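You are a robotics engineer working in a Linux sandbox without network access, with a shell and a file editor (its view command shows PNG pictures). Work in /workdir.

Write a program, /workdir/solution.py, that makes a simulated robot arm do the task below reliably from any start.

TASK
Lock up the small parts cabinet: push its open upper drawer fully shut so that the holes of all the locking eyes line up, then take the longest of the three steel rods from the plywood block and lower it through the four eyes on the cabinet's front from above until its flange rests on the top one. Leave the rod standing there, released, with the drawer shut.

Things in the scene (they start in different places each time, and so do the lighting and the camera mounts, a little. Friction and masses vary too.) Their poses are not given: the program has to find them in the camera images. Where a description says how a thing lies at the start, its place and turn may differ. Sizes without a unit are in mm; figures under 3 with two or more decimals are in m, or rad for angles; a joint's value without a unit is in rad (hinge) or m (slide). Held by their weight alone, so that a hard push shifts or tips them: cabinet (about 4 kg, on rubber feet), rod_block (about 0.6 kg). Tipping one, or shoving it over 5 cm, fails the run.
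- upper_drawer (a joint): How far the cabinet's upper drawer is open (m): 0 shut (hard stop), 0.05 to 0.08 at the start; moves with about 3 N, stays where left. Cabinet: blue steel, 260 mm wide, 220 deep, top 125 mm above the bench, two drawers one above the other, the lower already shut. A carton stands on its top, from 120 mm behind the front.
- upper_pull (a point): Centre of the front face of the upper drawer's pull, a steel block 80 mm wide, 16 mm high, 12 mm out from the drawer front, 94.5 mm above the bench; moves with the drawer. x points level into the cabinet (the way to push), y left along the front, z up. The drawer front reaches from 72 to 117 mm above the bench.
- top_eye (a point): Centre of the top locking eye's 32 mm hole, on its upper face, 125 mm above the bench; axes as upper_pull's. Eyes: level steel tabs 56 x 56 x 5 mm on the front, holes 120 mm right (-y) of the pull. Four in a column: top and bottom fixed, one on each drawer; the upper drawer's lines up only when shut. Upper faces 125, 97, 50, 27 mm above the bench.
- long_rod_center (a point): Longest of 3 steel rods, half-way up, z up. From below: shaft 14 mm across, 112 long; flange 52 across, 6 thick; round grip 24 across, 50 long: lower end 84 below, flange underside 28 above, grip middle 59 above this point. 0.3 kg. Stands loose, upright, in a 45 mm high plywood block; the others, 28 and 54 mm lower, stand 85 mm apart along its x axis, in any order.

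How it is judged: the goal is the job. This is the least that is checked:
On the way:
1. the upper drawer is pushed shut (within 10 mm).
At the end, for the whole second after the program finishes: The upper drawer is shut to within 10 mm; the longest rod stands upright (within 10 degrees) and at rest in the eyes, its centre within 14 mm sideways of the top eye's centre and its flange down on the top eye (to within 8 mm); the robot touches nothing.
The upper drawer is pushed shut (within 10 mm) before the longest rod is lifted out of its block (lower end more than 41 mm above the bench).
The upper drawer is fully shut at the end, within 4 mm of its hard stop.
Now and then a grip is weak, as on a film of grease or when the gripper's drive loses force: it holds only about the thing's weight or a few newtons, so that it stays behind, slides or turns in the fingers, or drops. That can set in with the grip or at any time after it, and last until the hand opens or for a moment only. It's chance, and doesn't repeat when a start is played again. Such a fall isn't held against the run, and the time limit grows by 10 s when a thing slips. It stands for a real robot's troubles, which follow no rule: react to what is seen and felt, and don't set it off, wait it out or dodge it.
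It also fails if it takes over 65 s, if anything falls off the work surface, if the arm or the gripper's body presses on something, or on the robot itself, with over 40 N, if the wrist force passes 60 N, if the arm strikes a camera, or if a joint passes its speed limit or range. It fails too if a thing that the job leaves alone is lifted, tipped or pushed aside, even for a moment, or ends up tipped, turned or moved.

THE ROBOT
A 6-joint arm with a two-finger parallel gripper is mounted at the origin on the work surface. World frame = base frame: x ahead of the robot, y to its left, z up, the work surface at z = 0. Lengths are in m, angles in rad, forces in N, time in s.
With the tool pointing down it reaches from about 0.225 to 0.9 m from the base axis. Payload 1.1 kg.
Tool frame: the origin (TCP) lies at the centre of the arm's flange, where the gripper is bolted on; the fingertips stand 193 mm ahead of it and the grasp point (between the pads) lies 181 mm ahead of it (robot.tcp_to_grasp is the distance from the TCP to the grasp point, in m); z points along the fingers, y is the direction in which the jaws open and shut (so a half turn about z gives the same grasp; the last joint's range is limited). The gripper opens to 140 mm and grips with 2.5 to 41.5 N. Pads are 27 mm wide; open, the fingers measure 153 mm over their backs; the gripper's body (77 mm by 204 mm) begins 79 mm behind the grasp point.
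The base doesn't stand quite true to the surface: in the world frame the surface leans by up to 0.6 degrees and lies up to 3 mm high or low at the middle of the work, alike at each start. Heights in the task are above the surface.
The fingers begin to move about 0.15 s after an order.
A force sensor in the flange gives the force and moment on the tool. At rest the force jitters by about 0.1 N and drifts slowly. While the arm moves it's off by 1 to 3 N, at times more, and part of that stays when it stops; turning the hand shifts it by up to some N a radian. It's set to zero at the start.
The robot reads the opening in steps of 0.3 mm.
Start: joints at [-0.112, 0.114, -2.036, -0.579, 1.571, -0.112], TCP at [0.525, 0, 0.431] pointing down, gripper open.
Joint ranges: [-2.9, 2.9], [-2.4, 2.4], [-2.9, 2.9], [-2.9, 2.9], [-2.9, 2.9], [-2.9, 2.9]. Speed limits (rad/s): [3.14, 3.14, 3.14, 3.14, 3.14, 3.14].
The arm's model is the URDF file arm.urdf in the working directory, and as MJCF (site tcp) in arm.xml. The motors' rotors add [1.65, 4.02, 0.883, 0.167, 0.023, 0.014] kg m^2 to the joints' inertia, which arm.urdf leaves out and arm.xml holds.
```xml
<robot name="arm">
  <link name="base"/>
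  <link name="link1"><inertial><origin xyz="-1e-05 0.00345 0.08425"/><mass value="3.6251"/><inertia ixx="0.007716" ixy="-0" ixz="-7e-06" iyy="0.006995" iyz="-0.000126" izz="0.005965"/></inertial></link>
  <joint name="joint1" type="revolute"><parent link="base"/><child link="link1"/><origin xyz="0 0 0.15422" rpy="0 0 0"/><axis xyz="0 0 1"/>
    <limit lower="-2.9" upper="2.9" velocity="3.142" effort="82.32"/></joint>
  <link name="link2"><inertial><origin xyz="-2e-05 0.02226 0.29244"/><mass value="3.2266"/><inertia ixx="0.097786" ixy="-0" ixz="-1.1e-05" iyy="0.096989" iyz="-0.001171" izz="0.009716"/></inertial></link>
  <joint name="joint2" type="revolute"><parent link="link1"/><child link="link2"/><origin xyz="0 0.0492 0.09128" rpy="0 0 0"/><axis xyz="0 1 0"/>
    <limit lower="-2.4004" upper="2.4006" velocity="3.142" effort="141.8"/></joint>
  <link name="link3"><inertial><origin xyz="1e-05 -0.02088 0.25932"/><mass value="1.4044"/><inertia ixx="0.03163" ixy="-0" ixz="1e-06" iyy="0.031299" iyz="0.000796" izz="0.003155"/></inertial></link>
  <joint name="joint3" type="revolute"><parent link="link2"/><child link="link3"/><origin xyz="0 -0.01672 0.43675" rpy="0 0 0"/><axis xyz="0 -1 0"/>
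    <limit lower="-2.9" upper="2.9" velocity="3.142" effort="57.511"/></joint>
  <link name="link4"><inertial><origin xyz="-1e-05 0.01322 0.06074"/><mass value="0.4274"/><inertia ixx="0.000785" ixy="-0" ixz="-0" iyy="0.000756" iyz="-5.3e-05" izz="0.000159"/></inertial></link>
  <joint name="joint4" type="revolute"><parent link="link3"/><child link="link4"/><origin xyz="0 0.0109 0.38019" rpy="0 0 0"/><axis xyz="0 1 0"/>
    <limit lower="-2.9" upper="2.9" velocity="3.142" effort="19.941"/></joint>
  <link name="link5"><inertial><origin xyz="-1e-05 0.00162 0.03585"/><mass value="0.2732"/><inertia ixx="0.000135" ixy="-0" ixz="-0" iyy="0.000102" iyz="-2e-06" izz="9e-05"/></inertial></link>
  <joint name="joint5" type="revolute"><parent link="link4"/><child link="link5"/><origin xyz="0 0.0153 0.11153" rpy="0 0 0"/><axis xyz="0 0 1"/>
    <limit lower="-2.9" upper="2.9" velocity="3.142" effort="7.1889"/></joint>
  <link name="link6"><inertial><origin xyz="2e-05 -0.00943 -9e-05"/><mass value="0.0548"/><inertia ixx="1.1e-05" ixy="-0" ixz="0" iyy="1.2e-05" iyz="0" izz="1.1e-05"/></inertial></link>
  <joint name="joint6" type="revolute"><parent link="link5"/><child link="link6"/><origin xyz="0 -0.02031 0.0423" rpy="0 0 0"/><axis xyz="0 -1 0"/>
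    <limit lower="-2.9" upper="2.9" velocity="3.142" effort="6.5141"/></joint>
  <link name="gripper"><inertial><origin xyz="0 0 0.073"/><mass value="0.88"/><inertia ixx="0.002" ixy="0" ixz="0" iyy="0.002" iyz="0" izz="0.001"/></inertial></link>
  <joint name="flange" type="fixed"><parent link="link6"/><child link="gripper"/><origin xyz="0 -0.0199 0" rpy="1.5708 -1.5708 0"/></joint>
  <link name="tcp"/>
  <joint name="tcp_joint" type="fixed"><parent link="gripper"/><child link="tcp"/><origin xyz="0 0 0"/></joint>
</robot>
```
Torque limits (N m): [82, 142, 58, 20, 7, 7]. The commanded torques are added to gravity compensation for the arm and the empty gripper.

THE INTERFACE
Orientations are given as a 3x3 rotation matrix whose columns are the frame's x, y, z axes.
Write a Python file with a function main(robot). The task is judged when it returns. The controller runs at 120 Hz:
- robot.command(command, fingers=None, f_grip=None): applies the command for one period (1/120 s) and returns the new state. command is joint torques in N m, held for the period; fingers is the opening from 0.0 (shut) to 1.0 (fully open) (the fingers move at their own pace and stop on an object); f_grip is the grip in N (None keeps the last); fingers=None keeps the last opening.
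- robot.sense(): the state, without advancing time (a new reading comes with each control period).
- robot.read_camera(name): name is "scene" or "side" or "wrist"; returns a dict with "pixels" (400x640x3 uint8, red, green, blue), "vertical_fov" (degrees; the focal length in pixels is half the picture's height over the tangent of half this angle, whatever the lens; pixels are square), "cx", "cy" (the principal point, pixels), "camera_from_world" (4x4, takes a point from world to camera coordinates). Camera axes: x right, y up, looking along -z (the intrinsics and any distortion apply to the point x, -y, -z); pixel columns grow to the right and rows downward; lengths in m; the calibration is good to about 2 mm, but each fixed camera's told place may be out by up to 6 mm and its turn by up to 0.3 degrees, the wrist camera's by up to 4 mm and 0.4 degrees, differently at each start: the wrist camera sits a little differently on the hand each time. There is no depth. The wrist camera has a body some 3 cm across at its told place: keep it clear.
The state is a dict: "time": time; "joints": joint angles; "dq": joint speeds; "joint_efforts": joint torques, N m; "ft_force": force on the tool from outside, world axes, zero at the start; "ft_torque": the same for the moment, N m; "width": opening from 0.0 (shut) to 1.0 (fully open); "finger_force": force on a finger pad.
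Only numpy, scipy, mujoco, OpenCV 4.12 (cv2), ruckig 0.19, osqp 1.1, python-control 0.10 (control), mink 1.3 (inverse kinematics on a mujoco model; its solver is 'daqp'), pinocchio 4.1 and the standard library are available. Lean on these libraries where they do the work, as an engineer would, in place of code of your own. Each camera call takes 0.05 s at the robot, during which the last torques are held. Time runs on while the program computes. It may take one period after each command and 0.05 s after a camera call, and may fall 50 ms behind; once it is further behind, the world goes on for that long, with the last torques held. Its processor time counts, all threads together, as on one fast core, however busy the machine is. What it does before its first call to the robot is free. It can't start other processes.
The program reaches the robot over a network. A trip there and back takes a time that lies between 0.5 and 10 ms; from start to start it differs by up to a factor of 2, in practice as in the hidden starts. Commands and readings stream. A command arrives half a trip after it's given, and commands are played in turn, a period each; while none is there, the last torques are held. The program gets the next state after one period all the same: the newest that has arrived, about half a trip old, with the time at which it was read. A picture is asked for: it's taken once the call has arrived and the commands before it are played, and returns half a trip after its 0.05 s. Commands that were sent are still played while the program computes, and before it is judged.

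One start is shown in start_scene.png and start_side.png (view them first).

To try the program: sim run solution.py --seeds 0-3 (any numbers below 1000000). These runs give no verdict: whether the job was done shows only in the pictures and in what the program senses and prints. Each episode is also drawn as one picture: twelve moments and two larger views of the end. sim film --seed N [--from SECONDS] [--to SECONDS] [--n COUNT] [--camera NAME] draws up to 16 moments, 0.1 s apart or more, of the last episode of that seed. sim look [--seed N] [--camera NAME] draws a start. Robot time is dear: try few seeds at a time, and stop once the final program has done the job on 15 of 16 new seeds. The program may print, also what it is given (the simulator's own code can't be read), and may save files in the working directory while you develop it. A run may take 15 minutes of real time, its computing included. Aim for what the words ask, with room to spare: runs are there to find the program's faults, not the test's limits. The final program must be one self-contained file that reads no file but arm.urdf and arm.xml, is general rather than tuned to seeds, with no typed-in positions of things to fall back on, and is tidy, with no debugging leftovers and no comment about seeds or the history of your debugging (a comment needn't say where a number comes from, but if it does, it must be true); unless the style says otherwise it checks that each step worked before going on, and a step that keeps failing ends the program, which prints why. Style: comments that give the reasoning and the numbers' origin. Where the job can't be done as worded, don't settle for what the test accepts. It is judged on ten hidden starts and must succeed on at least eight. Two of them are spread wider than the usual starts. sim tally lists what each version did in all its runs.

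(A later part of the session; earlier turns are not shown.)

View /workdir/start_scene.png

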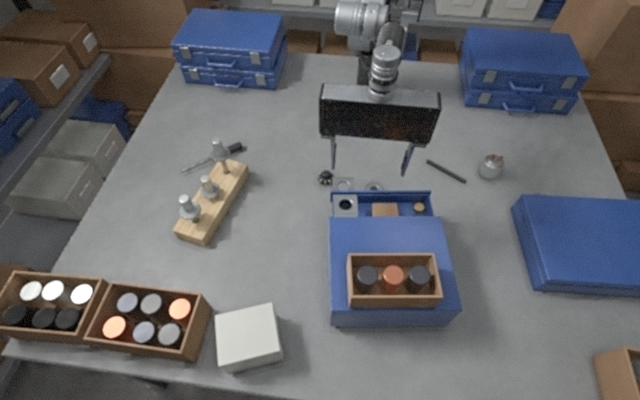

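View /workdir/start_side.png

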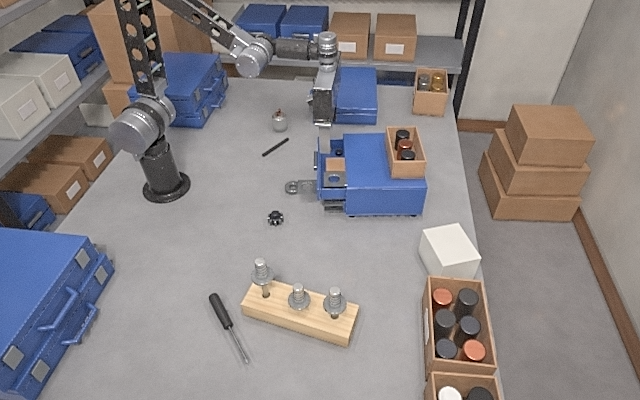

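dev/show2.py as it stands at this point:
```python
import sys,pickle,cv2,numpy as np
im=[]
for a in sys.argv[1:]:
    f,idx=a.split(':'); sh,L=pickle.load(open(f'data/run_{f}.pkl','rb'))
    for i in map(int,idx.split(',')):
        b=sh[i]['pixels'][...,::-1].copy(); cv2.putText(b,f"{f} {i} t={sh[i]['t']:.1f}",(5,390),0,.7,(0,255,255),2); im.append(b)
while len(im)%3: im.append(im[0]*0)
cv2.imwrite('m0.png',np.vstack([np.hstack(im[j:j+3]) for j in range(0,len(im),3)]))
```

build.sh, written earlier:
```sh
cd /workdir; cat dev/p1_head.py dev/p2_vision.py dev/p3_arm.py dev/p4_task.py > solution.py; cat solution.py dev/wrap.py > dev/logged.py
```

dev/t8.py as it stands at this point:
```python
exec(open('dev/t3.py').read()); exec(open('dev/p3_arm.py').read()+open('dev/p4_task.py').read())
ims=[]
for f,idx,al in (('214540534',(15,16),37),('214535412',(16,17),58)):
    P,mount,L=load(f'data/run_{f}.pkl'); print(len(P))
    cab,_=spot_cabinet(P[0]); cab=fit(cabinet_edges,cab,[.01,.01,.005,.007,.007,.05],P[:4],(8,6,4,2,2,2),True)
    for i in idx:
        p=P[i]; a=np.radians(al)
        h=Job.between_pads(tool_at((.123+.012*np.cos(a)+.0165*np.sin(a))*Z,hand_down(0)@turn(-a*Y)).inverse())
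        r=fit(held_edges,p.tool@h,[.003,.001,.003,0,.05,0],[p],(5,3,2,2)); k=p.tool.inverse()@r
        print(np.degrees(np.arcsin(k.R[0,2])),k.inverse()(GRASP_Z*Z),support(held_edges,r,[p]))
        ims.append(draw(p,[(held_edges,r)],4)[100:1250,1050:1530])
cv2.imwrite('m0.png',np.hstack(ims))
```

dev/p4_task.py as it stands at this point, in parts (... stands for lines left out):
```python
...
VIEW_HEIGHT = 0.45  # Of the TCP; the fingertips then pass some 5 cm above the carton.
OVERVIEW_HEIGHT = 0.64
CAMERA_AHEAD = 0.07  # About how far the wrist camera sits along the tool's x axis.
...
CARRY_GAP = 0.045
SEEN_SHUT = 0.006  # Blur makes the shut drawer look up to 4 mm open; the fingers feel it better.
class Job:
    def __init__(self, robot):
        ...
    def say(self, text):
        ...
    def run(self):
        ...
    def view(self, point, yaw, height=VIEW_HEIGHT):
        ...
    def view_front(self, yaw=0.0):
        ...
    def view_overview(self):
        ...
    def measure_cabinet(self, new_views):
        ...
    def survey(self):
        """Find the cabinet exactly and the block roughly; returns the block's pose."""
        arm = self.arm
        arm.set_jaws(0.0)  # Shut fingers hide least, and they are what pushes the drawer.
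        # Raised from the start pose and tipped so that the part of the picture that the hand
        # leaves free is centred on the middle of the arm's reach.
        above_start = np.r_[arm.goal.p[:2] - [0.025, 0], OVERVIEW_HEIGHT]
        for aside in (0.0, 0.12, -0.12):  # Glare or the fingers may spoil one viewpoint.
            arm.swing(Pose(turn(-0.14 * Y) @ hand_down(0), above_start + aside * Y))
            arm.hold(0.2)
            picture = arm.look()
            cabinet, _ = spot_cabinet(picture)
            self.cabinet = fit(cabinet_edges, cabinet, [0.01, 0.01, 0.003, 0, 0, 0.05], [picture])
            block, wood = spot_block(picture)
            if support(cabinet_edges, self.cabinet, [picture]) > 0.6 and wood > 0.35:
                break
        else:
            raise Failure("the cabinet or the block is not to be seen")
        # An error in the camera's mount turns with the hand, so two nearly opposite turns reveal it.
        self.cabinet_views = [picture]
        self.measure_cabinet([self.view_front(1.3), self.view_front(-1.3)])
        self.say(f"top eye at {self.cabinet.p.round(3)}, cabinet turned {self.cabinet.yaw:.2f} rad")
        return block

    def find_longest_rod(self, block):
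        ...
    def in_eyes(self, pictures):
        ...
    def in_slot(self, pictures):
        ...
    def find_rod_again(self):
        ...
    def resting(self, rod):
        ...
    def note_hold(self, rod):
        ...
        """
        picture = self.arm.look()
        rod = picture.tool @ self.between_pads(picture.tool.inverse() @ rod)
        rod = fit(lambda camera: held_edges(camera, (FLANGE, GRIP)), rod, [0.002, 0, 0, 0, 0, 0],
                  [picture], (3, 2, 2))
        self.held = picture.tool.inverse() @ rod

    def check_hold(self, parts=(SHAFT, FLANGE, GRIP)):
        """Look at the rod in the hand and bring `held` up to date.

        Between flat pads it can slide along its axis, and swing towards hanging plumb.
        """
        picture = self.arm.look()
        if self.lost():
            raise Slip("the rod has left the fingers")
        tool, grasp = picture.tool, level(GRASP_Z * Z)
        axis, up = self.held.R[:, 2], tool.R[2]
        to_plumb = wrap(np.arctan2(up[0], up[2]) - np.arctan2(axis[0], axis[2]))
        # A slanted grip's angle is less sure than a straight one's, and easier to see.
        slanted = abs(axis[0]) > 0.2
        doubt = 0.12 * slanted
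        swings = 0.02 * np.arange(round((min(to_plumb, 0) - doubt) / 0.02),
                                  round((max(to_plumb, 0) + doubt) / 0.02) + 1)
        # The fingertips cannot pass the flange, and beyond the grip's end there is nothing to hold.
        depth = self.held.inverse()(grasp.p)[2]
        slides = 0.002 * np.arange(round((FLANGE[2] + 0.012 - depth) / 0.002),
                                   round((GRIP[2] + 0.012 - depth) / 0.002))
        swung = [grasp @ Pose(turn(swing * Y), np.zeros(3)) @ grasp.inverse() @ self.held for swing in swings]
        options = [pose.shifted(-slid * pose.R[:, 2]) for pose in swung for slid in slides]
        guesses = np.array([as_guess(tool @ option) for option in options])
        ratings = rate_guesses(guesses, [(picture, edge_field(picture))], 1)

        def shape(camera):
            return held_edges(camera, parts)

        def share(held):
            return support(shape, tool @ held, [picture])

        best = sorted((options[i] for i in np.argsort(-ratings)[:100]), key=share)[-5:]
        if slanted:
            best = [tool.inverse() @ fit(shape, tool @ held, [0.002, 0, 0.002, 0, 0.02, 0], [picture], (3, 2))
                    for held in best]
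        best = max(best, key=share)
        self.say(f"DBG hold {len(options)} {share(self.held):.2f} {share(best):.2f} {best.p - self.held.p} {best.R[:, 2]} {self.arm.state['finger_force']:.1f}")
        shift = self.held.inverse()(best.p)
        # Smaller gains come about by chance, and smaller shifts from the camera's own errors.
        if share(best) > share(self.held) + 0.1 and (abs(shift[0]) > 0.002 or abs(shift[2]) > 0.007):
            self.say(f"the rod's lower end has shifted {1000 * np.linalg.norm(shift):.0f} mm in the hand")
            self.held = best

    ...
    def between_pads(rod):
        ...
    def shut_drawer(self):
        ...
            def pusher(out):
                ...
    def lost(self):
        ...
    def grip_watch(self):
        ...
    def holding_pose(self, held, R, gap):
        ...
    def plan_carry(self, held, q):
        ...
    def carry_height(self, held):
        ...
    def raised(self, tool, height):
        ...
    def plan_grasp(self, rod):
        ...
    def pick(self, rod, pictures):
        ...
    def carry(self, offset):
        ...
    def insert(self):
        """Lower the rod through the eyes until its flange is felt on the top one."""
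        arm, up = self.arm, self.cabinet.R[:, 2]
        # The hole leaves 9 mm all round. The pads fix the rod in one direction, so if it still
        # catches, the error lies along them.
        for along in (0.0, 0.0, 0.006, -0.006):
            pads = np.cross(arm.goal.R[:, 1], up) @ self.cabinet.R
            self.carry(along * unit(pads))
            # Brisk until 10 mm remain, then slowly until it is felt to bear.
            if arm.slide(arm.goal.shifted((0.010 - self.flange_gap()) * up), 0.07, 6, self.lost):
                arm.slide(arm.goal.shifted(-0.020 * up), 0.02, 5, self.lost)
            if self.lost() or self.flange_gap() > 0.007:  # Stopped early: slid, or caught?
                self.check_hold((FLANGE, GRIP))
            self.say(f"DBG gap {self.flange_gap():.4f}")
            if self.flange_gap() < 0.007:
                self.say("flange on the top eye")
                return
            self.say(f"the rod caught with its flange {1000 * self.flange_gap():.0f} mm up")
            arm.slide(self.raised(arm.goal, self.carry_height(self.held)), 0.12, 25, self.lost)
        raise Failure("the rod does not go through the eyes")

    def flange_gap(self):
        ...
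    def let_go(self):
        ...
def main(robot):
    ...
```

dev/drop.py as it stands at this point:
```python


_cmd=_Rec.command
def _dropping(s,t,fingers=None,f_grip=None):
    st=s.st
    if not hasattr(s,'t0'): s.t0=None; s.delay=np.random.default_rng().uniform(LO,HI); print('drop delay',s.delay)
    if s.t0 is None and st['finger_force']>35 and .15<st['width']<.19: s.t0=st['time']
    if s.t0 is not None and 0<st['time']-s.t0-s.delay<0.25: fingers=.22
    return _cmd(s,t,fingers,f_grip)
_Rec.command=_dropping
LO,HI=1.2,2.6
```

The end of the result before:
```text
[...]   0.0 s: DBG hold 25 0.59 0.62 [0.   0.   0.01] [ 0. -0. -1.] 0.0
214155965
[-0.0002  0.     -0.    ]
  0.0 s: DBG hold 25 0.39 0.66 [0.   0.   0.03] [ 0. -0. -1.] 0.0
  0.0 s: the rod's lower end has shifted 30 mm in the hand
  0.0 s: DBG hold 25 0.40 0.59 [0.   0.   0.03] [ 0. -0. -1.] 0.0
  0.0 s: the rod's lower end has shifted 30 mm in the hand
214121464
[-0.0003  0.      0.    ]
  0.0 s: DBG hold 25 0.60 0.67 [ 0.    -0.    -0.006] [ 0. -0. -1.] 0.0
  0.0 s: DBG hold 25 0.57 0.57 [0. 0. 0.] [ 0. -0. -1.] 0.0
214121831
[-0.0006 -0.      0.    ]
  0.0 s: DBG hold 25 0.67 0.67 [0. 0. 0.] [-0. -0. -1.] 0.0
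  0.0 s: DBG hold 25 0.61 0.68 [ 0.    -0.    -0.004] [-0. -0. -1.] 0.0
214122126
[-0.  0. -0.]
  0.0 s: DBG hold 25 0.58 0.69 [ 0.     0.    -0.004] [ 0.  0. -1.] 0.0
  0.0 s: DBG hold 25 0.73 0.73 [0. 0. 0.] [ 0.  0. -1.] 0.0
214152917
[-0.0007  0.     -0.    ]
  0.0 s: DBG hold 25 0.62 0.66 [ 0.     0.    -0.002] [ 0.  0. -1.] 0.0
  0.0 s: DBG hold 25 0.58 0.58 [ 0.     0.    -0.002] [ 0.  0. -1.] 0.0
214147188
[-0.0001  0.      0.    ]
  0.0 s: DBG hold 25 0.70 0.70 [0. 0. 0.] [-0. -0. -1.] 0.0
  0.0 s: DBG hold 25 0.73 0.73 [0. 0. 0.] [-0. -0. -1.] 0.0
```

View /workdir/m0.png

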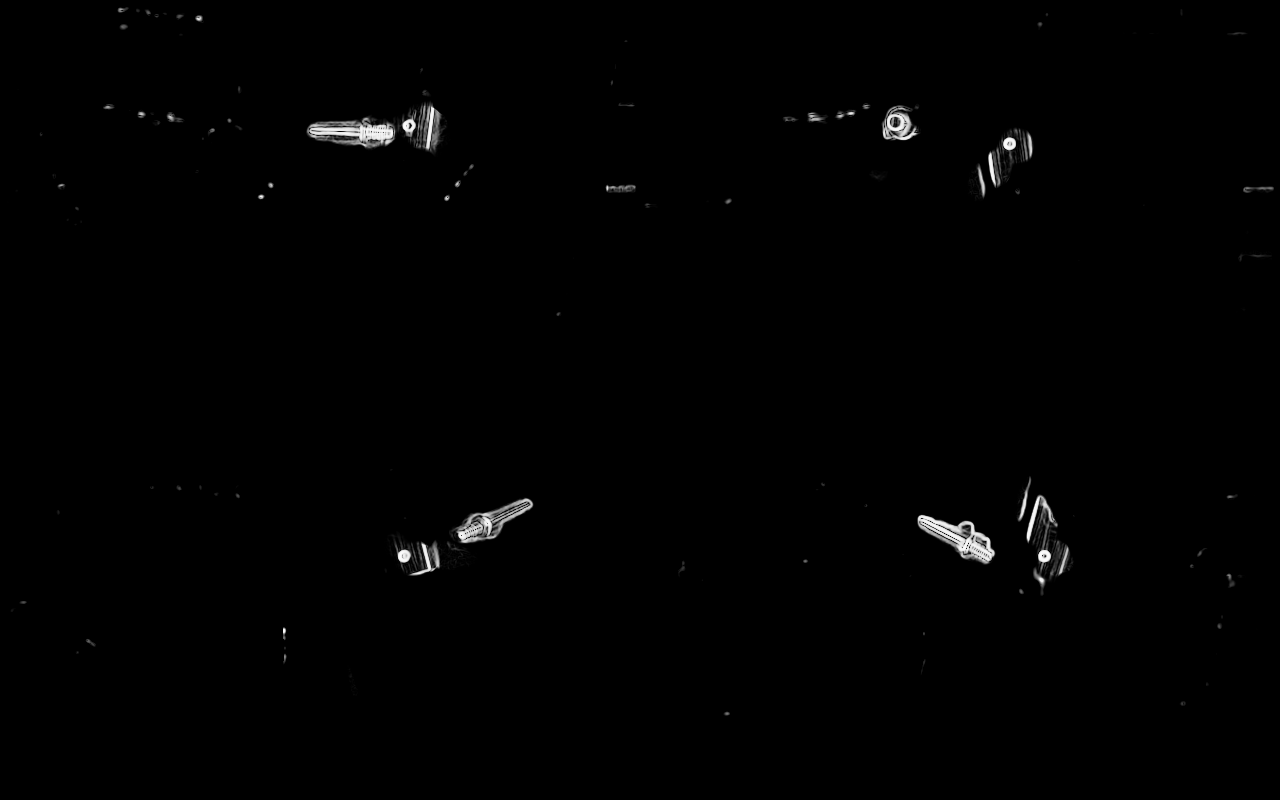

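```bash
cd /workdir; python - <<'E'
s=open('dev/p4_task.py').read()
s=s.replace("def check_hold(self, parts=(SHAFT, FLANGE, GRIP)):","def check_hold(self, shaft_shows=True):").replace("self.check_hold((FLANGE, GRIP))","self.check_hold(shaft_shows=False)")
s=s.replace('''        def shape(camera):
            return held_edges(camera, parts)
''','''        # Where only a slide is in question, the shaft's far end would add more error than news.
        parts = (SHAFT, FLANGE, GRIP) if shaft_shows and len(swings) > 1 else (FLANGE, GRIP)

        def shape(camera):
            return held_edges(camera, parts)
''')
s=s.replace("        if slanted:\n            best","        if slanted and shaft_shows:\n            best").replace("doubt = 0.12 * slanted","doubt = 0.12 * (slanted and shaft_shows)")
open('dev/p4_task.py','w').write(s)
E
sed -i 's/LO,HI=1.2,2.6/LO,HI=0.9,2.8/' dev/drop.py; sh dev/build.sh; sim run dev/dropper.py --seeds 15-20 | grep -v -e 'drawer' -e 'top eye at' -e printed -e 'DBG True'
```

```text
seed 15: ran (36.73 s, 1.19 s of it while the program computed)
  peaks (forces smoothed over 0.04 s; joint_speed as a share of its limit): {'wrist_N': 10.49, 'joint_speed': 0.64}
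    drop delay 1.2039174523981249
     14.1 s: longest rod at [ 0.414 -0.337  0.003]
     15.8 s: DBG close 0.71 [ 0.4157 -0.3352  0.1186  0.      0.      1.    ] tool [ 0.  0. -1.]
     17.3 s: rod gripped
     18.7 s: DBG hold 25 0.08 0.12 [ 0.     0.    -0.006] [ 0.0006  0.     -1.    ] 0.0
     19.0 s: the rod has left the fingers
     20.9 s: DBG in_slot 0.80 [-0.0002 -0.0001 -0.0004] [ 0.0909 -0.019   0.9957]
     22.0 s: DBG in_slot 0.71 [0.     0.0001 0.0006] [ 0.0921 -0.0054  0.9957]
     22.0 s: the rod stands in the block
     23.3 s: DBG close 0.67 [ 0.4248 -0.3366  0.1181  0.0921 -0.0054  0.9957] tool [-0.0921  0.0054 -0.9957]
     24.9 s: rod gripped
     26.3 s: DBG hold 150 0.63 0.71 [ 0.    -0.    -0.004] [ 0.0009 -0.     -1.    ] 41.0
     26.9 s: DBG hold 125 0.27 0.78 [0.0028 0.     0.006 ] [-0.0191 -0.     -0.9998] 41.0
     26.9 s: the rod's lower end has shifted 7 mm in the hand
     29.3 s: DBG hold 50 0.66 0.66 [0. 0. 0.] [-0.0191 -0.     -0.9998] 41.0
     32.4 s: DBG gap -0.0032
     32.4 s: flange on the top eye
     34.7 s: DBG seated 0.72 [ 0.0017 -0.0006 -0.0035]
    data/run_214745377.pkl
seed 16: ran (36.33 s, 1.0 s of it while the program computed)
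  peaks (forces smoothed over 0.04 s; joint_speed as a share of its limit): {'wrist_N': 11.96, 'joint_speed': 0.64}
    drop delay 1.3673815740254311
     14.0 s: longest rod at [ 0.605 -0.353  0.004]
     15.7 s: DBG close 0.73 [ 0.6046 -0.3527  0.1194  0.      0.      1.    ] tool [ 0.  0. -1.]
     17.3 s: rod gripped
     18.7 s: DBG hold 25 0.11 0.59 [-0.   -0.    0.03] [ 0.0007  0.     -1.    ] 0.0
     18.7 s: the rod's lower end has shifted 30 mm in the hand
     19.3 s: the rod has left the fingers
     21.1 s: DBG in_slot 0.73 [ 0.     -0.0002  0.    ] [-0.0165 -0.001   0.9999]
     22.3 s: DBG in_slot 0.73 [-0.0002  0.0003  0.001 ] [-0.0101 -0.0076  0.9999]
     22.3 s: the rod stands in the block
     23.5 s: DBG close 0.71 [ 0.6029 -0.3534  0.1196 -0.0101 -0.0076  0.9999] tool [ 0.0101  0.0076 -0.9999]
     25.1 s: rod gripped
     26.5 s: DBG hold 25 0.49 0.52 [ 0.     0.    -0.002] [ 0.0002  0.     -1.    ] 41.0
     28.6 s: DBG hold 50 0.47 0.58 [ 0.0028 -0.      0.004 ] [-0.0198  0.     -0.9998] 41.0
     28.6 s: the rod's lower end has shifted 5 mm in the hand
     29.3 s: DBG hold 50 0.28 0.44 [-0.0002  0.     -0.008 ] [-0.0198  0.     -0.9998] 41.0
     29.3 s: the rod's lower end has shifted 8 mm in the hand
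     32.1 s: DBG gap 0.0056
     32.1 s: flange on the top eye
     34.3 s: DBG seated 0.66 [-0.001  -0.0005 -0.0022]
    data/run_214742176.pkl
seed 17: ran (40.92 s, 1.59 s of it while the program computed)
  peaks (forces smoothed over 0.04 s; joint_speed as a share of its limit): {'wrist_N': 11.77, 'joint_speed': 0.64}
    drop delay 2.0744025986286116
     13.7 s: longest rod at [ 0.425 -0.292  0.003]
     15.3 s: DBG close 0.70 [ 0.4258 -0.2919  0.1178  0.      0.      1.    ] tool [ 0.  0. -1.]
     16.9 s: rod gripped
     18.3 s: DBG hold 25 0.64 0.64 [0. 0. 0.] [ 0.0008 -0.     -1.    ] 41.0
     19.2 s: the rod has left the fingers
     20.9 s: DBG in_slot 0.33 [ 0.0001  0.0001 -0.0003] [-0.0571  0.0429  0.9974]
     22.9 s: DBG lost 0.34 [ 0.5048 -0.1716  0.0251  0.2134 -0.9481  0.2359] -> [ 0.504  -0.1713  0.0265  0.2422 -0.9592  0.1462] 0.79
     22.9 s: the rod has fallen to [ 0.503 -0.168  0.026]
     26.0 s: DBG close 0.87 [ 0.5042 -0.1714  0.0245  0.239  -0.9571  0.1637] tool [-0.1685 -0.0292 -0.9853]
     27.5 s: rod gripped
     29.6 s: DBG hold 2075 0.62 0.68 [0.0001 0.     0.0004] [-0.9832 -0.     -0.1824] 41.0
     32.6 s: DBG hold 325 0.76 0.79 [ 0.      0.     -0.0002] [-0.9841 -0.     -0.1776] 41.0
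     35.6 s: DBG gap -0.0006
     35.6 s: flange on the top eye
     39.0 s: DBG seated 0.66 [ 0.0005  0.0001 -0.0011]
    data/run_214746337.pkl
seed 18: ran (35.82 s, 0.86 s of it while the program computed)
  peaks (forces smoothed over 0.04 s; joint_speed as a share of its limit): {'wrist_N': 10.42, 'joint_speed': 0.64}
    drop delay 1.2741090898619332
     14.2 s: longest rod at [ 0.577 -0.389  0.003]
     15.9 s: DBG close 0.71 [ 0.5769 -0.3887  0.1177  0.      0.      1.    ] tool [ 0.  0. -1.]
     17.5 s: rod gripped
     18.9 s: DBG hold 25 0.17 0.26 [-0.    -0.     0.018] [ 0.0009  0.     -1.    ] 0.0
     19.2 s: the rod has left the fingers
     21.1 s: DBG in_slot 0.67 [-0.0001  0.0001 -0.0006] [-0.0103 -0.0091  0.9999]
     22.2 s: DBG in_slot 0.74 [ 0.      0.0001 -0.0006] [-0.009   0.0022  1.    ]
     22.2 s: the rod stands in the block
     23.5 s: DBG close 0.66 [ 0.5761 -0.3887  0.1171 -0.009   0.0022  1.    ] tool [ 0.009  -0.0022 -1.    ]
     25.0 s: rod gripped
     26.4 s: DBG hold 25 0.62 0.62 [0. 0. 0.] [ 0.0007  0.     -1.    ] 41.0
     28.4 s: DBG hold 25 0.72 0.72 [0. 0. 0.] [ 0.0007  0.     -1.    ] 41.0
     31.4 s: DBG gap -0.0031
     31.4 s: flange on the top eye
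     33.8 s: DBG seated 0.69 [-0.0001 -0.0003 -0.0029]
    data/run_214744287.pkl
seed 19: ran (23.18 s, 0.72 s of it while the program computed)
  peaks (forces smoothed over 0.04 s; joint_speed as a share of its limit): {'wrist_N': 10.57, 'joint_speed': 0.64}
    drop delay 2.481318710554497
     13.5 s: longest rod at [ 0.439 -0.208  0.004]
     15.1 s: DBG close 0.74 [ 0.4398 -0.2079  0.1172  0.      0.      1.    ] tool [ 0.  0. -1.]
     16.7 s: rod gripped
     18.1 s: DBG hold 25 0.64 0.64 [0. 0. 0.] [ 0.0007  0.     -1.    ] 41.0
     19.3 s: DBG hold 25 0.13 0.14 [-0.    -0.     0.002] [ 0.0007  0.     -1.    ] 0.0
     19.6 s: the rod has left the fingers
     21.1 s: DBG seated 0.63 [ 0.0051  0.0001 -0.0018]
    data/run_214766502.pkl
seed 20: ran (43.88 s, 1.66 s of it while the program computed)
  peaks (forces smoothed over 0.04 s; joint_speed as a share of its limit): {'wrist_N': 10.95, 'joint_speed': 0.64}
    drop delay 2.2867314669347625
     14.5 s: longest rod at [ 0.358 -0.317  0.002]
     16.0 s: DBG close 0.65 [ 0.3588 -0.3161  0.1159  0.      0.      1.    ] tool [ 0.  0. -1.]
     17.6 s: rod gripped
     19.0 s: DBG hold 25 0.55 0.61 [ 0.     0.    -0.004] [ 0.0005  0.     -1.    ] 41.0
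     20.2 s: the rod has left the fingers
     21.8 s: DBG seated 0.38 [ 0.0092 -0.003  -0.0024]
     22.9 s: DBG in_slot 0.33 [ 0.     -0.     -0.0001] [-0.0526  0.0593  0.9968]
     25.0 s: DBG lost 0.32 [ 0.6629 -0.2029  0.02    0.9087 -0.2705  0.3179] -> [ 0.6597 -0.2091  0.0257  0.9296 -0.3506  0.1139] 0.53
     25.0 s: the rod has fallen to [ 0.657 -0.208  0.025]
     28.5 s: DBG close 0.43 [ 0.6597 -0.2096  0.0217  0.9237 -0.3471  0.1623] tool [-0.1956  0.5359 -0.8213]
     30.1 s: rod gripped
     32.1 s: DBG hold 2050 0.52 0.62 [ 0.0029 -0.     -0.0038] [-0.8869  0.     -0.4619] 40.5
     32.1 s: the rod's lower end has shifted 5 mm in the hand
     34.7 s: DBG hold 325 0.49 0.53 [ 0.0029  0.     -0.0049] [-0.9043  0.     -0.4269] 40.5
     37.7 s: DBG gap 0.0011
     37.7 s: flange on the top eye
     41.9 s: DBG seated 0.65 [-0.0023 -0.0022 -0.0001]
    data/run_214789411.pkl
seed 15 drawn, picture: /workdir/pics/film_24_15.png
seed 16 drawn, picture: /workdir/pics/film_24_16.png
seed 17 drawn, picture: /workdir/pics/film_24_17.png
seed 18 drawn, picture: /workdir/pics/film_24_18.png
seed 19 drawn, picture: /workdir/pics/film_24_19.png
seed 20 drawn, picture: /workdir/pics/film_24_20.png
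6 run
```

```bash
cd /workdir; cat > dev/ends.py <<'E'
import sys,cv2,numpy as np,glob,os
im=[]
for s in sys.argv[1:]:
    f=max(glob.glob(f'pics/film_*_{s}.png'),key=os.path.getmtime); a=cv2.imread(f)[675:]
    a=np.hstack([a[40:260,120:440],a[100:400,780:1160][::1]][:1]+[cv2.resize(a[90:390,780:1160],(279,220))]); cv2.putText(a,s,(5,25),0,.9,(0,255,255),2); im.append(a)
while len(im)%3: im.append(im[0]*0)
cv2.imwrite('m1.png',np.vstack([np.hstack(im[j:j+3]) for j in range(0,len(im),3)]))
E
python dev/ends.py 15 16 17 18 19 20;  python dev/show2.py 214789411:-10,-9,-8,-7,-6,-5
```

View /workdir/m1.png

View /workdir/m0.png

View /workdir/pics/film_24_17.png

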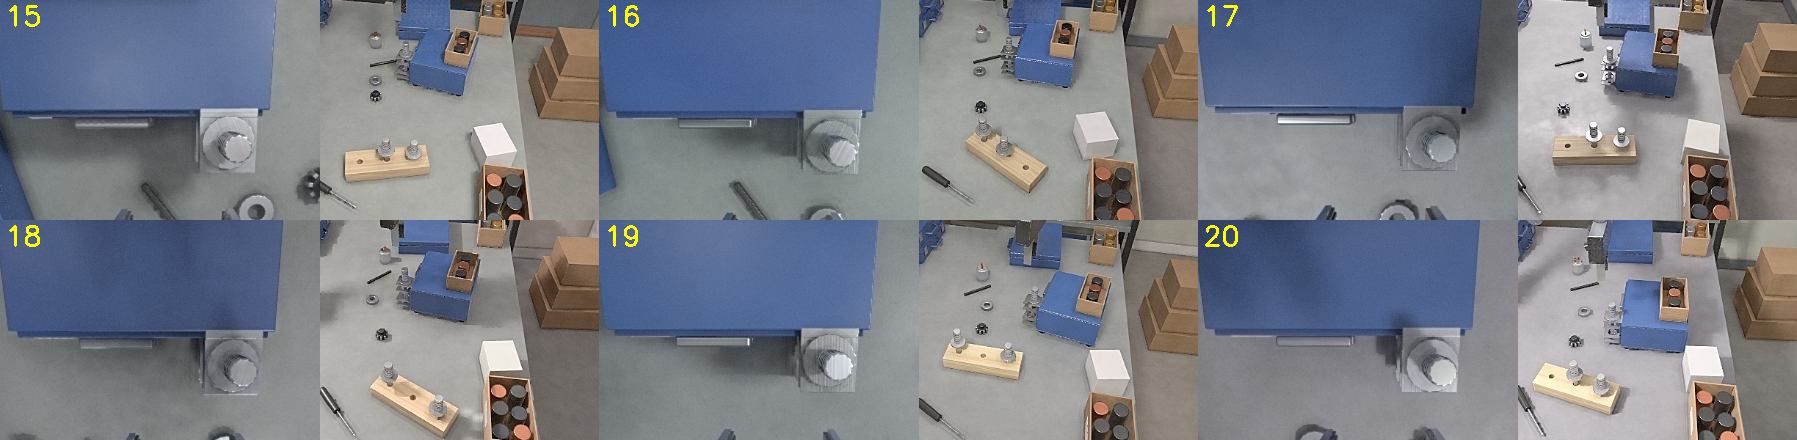

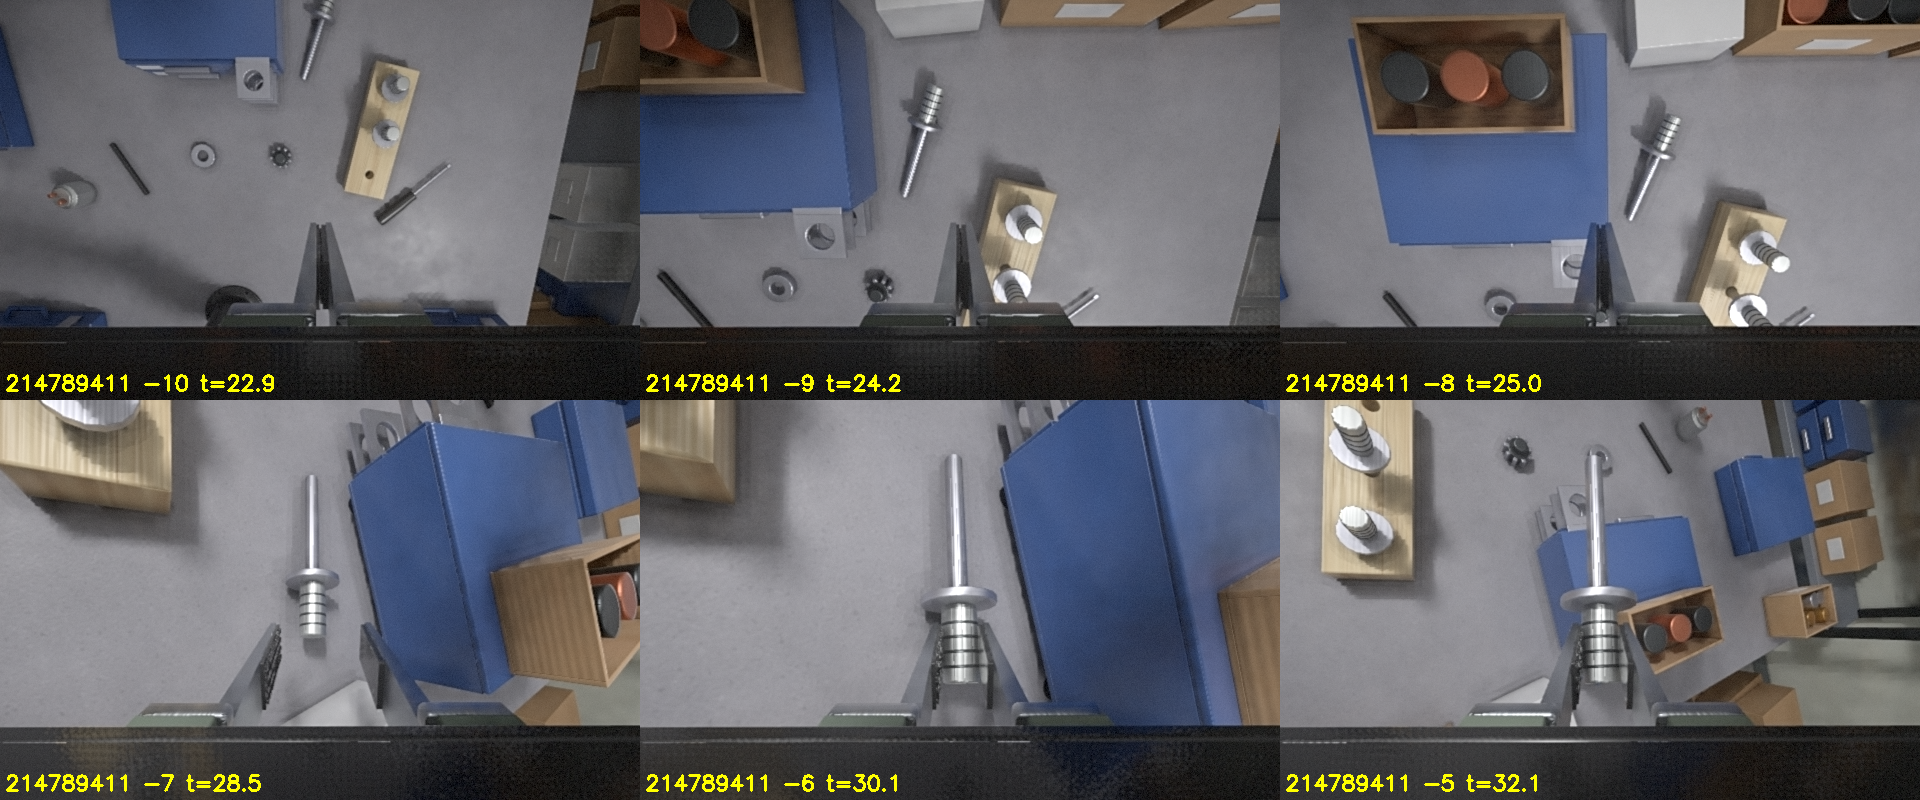

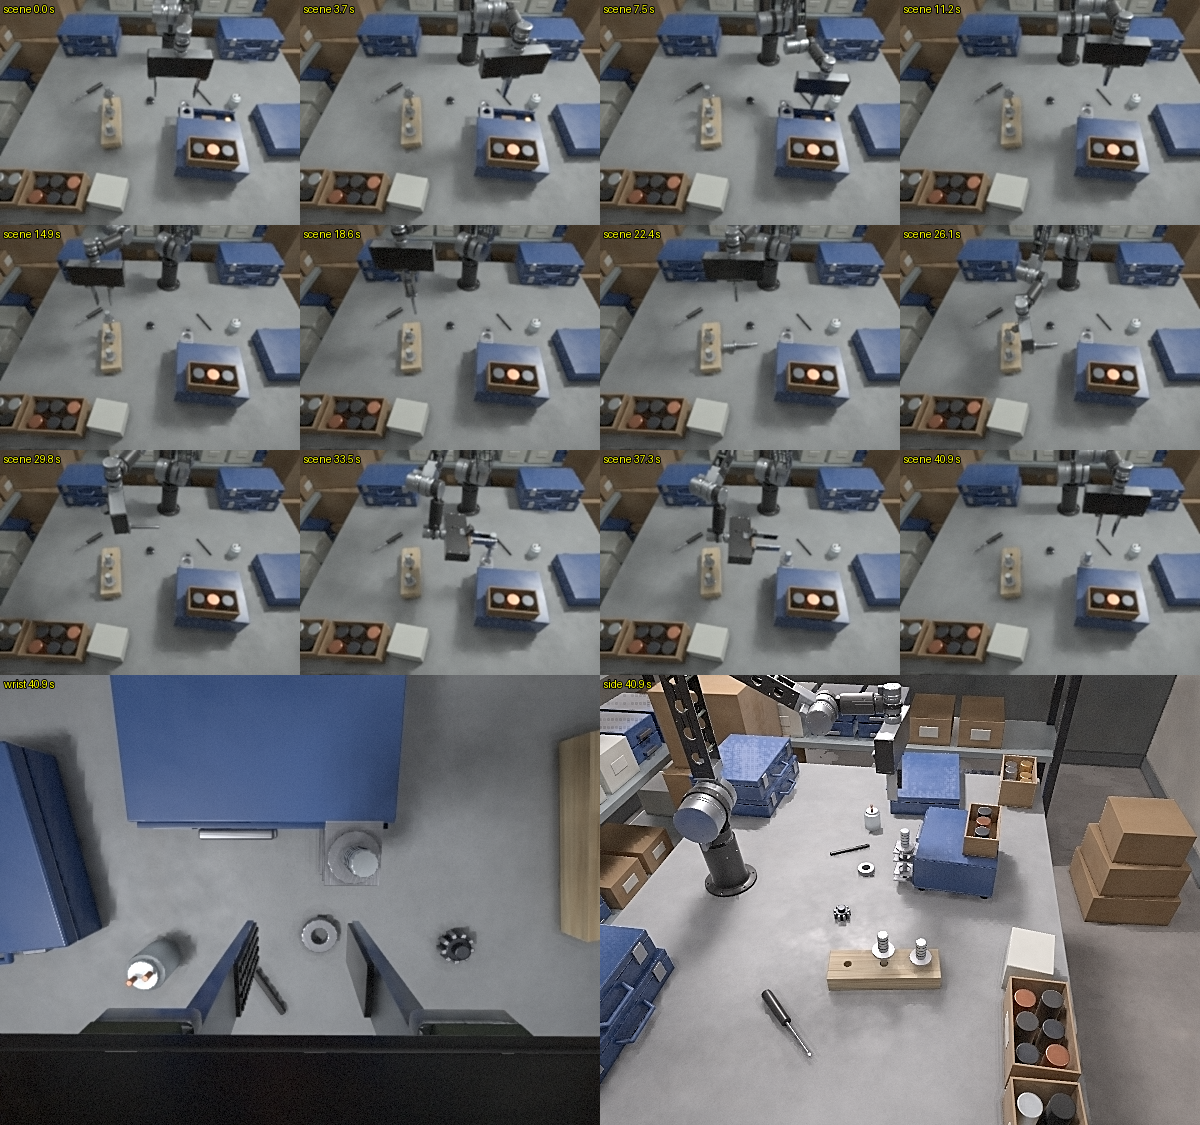

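```bash
cd /workdir; cat > dev/t10.py <<'E'
exec(open('dev/t3.py').read())
for f in sorted(glob.glob('data/run*')):
    P,mount,L=load(f); p=P[0]
    cab,cs=spot_cabinet(p); cab=fit(cabinet_edges,cab,[.01,.01,.003,0,0,.05],[p]); b,bs=spot_block(p)
    def col(po,pts): return np.median(p.sample(p.project(po(np.array(pts))[None]))[0][0],0)
    w=col(b,[(x,y,0) for x in np.linspace(-.11,.11,20) for y in (-.01,0.01,.025)])
    c=col(cab,[(.155,y,.04) for y in np.linspace(.03,.15,10)]); g=np.median(p.pixels[50:280].reshape(-1,3),0); u=col(cab,[(.08,y,.0) for y in np.linspace(-.03,.2,10)])
    r=lambda w:(round(float((w[0]-w[2])/w[0]),2),round(float((w[1]-w[2])/(w[0]-w[2])),2))
    print(f[-13:-4],f"{cs:.2f} {support(cabinet_edges,cab,[p]):.2f} {bs:.2f}",'wood',r(w),r(w/g),'carton',r(c),r(c/g),'bench',g.round(),'blue',round(float((u[2]-u[0])/(u[2]+u[0]+10)),2))
E
python dev/t10.py
```

```text
214049239 0.91 0.91 0.66 wood (0.25, 0.62) (0.32, 0.63) carton (-0.22, 0.94) (-0.1, 1.14) bench [109. 112. 121.] blue 0.27
214051961 0.90 0.92 0.60 wood (0.27, 0.65) (0.3, 0.76) carton (0.32, 0.39) (0.35, 0.5) bench [113. 110. 118.] blue 0.31
214121464 0.89 0.93 0.59 wood (0.25, 0.59) (0.32, 0.66) carton (-0.01, 5.88) (0.08, 0.23) bench [120. 121. 133.] blue 0.29
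214121831 0.74 0.86 0.69 wood (0.27, 0.58) (0.34, 0.62) carton (0.22, 0.49) (0.29, 0.56) bench [121. 123. 134.] blue 0.26
214122126 0.90 0.84 0.60 wood (0.27, 0.64) (0.32, 0.64) carton (0.22, 0.35) (0.28, 0.43) bench [117. 119. 126.] blue 0.22
214126362 0.92 0.91 0.57 wood (0.17, 0.65) (0.24, 0.75) carton (0.21, 0.38) (0.28, 0.53) bench [124. 124. 135.] blue 0.29
214147188 0.91 0.93 0.63 wood (0.26, 0.58) (0.34, 0.65) carton (0.25, 0.52) (0.32, 0.6) bench [118. 119. 131.] blue 0.29
214148414 0.92 0.90 0.53 wood (0.26, 0.51) (0.26, 0.51) carton (0.23, 0.47) (0.23, 0.47) bench [123. 123. 123.] blue 0.28
214152917 0.91 0.89 0.58 wood (0.26, 0.65) (0.3, 0.68) carton (0.19, 0.37) (0.23, 0.47) bench [116. 116. 122.] blue 0.22
214155965 0.89 0.87 0.56 wood (0.18, 0.72) (0.23, 0.7) carton (0.35, 0.48) (0.39, 0.49) bench [119. 121. 126.] blue 0.31
214492800 0.93 0.92 0.71 wood (0.28, 0.58) (0.37, 0.67) carton (0.31, 0.47) (0.39, 0.57) bench [119. 119. 134.] blue 0.3
214517367 0.92 0.89 0.72 wood (0.27, 0.65) (0.34, 0.64) carton (0.21, 0.33) (0.27, 0.4) bench [113. 116. 123.] blue 0.25
214528974 0.93 0.94 0.58 wood (0.15, 0.62) (0.18, 0.73) carton (0.14, 0.09) (0.16, 0.29) bench [121. 120. 125.] blue 0.24
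214535412 0.90 0.88 0.70 wood (0.27, 0.65) (0.29, 0.67) carton (0.26, 0.42) (0.28, 0.46) bench [119. 120. 124.] blue 0.31
214540534 0.94 0.89 0.56 wood (0.27, 0.51) (0.35, 0.57) carton (0.25, 0.39) (0.33, 0.48) bench [118. 121. 134.] blue 0.25
214742176 0.77 0.89 0.63 wood (0.23, 0.67) (0.28, 0.61) carton (-0.35, 0.75) (-0.26, 0.8) bench [121. 125. 130.] blue 0.35
214744287 0.93 0.93 0.67 wood (0.31, 0.53) (0.34, 0.57) carton (0.08, -0.05) (0.12, 0.27) bench [119. 119. 124.] blue 0.28
214745377 0.80 0.88 0.65 wood (0.2, 0.52) (0.25, 0.59) carton (-0.09, 1.33) (-0.02, 2.98) bench [120. 121. 128.] blue 0.27
214746337 0.92 0.89 0.65 wood (0.26, 0.61) (0.35, 0.67) carton (0.12, 0.36) (0.24, 0.59) bench [115. 117. 132.] blue 0.25
214766502 0.91 0.90 0.63 wood (0.17, 0.83) (0.25, 0.75) carton (0.23, 0.46) (0.3, 0.49) bench [113. 117. 124.] blue 0.27
214789411 0.91 0.90 0.72 wood (0.26, 0.64) (0.29, 0.75) carton (0.24, 0.45) (0.27, 0.59) bench [122. 120. 128.] blue 0.28
```

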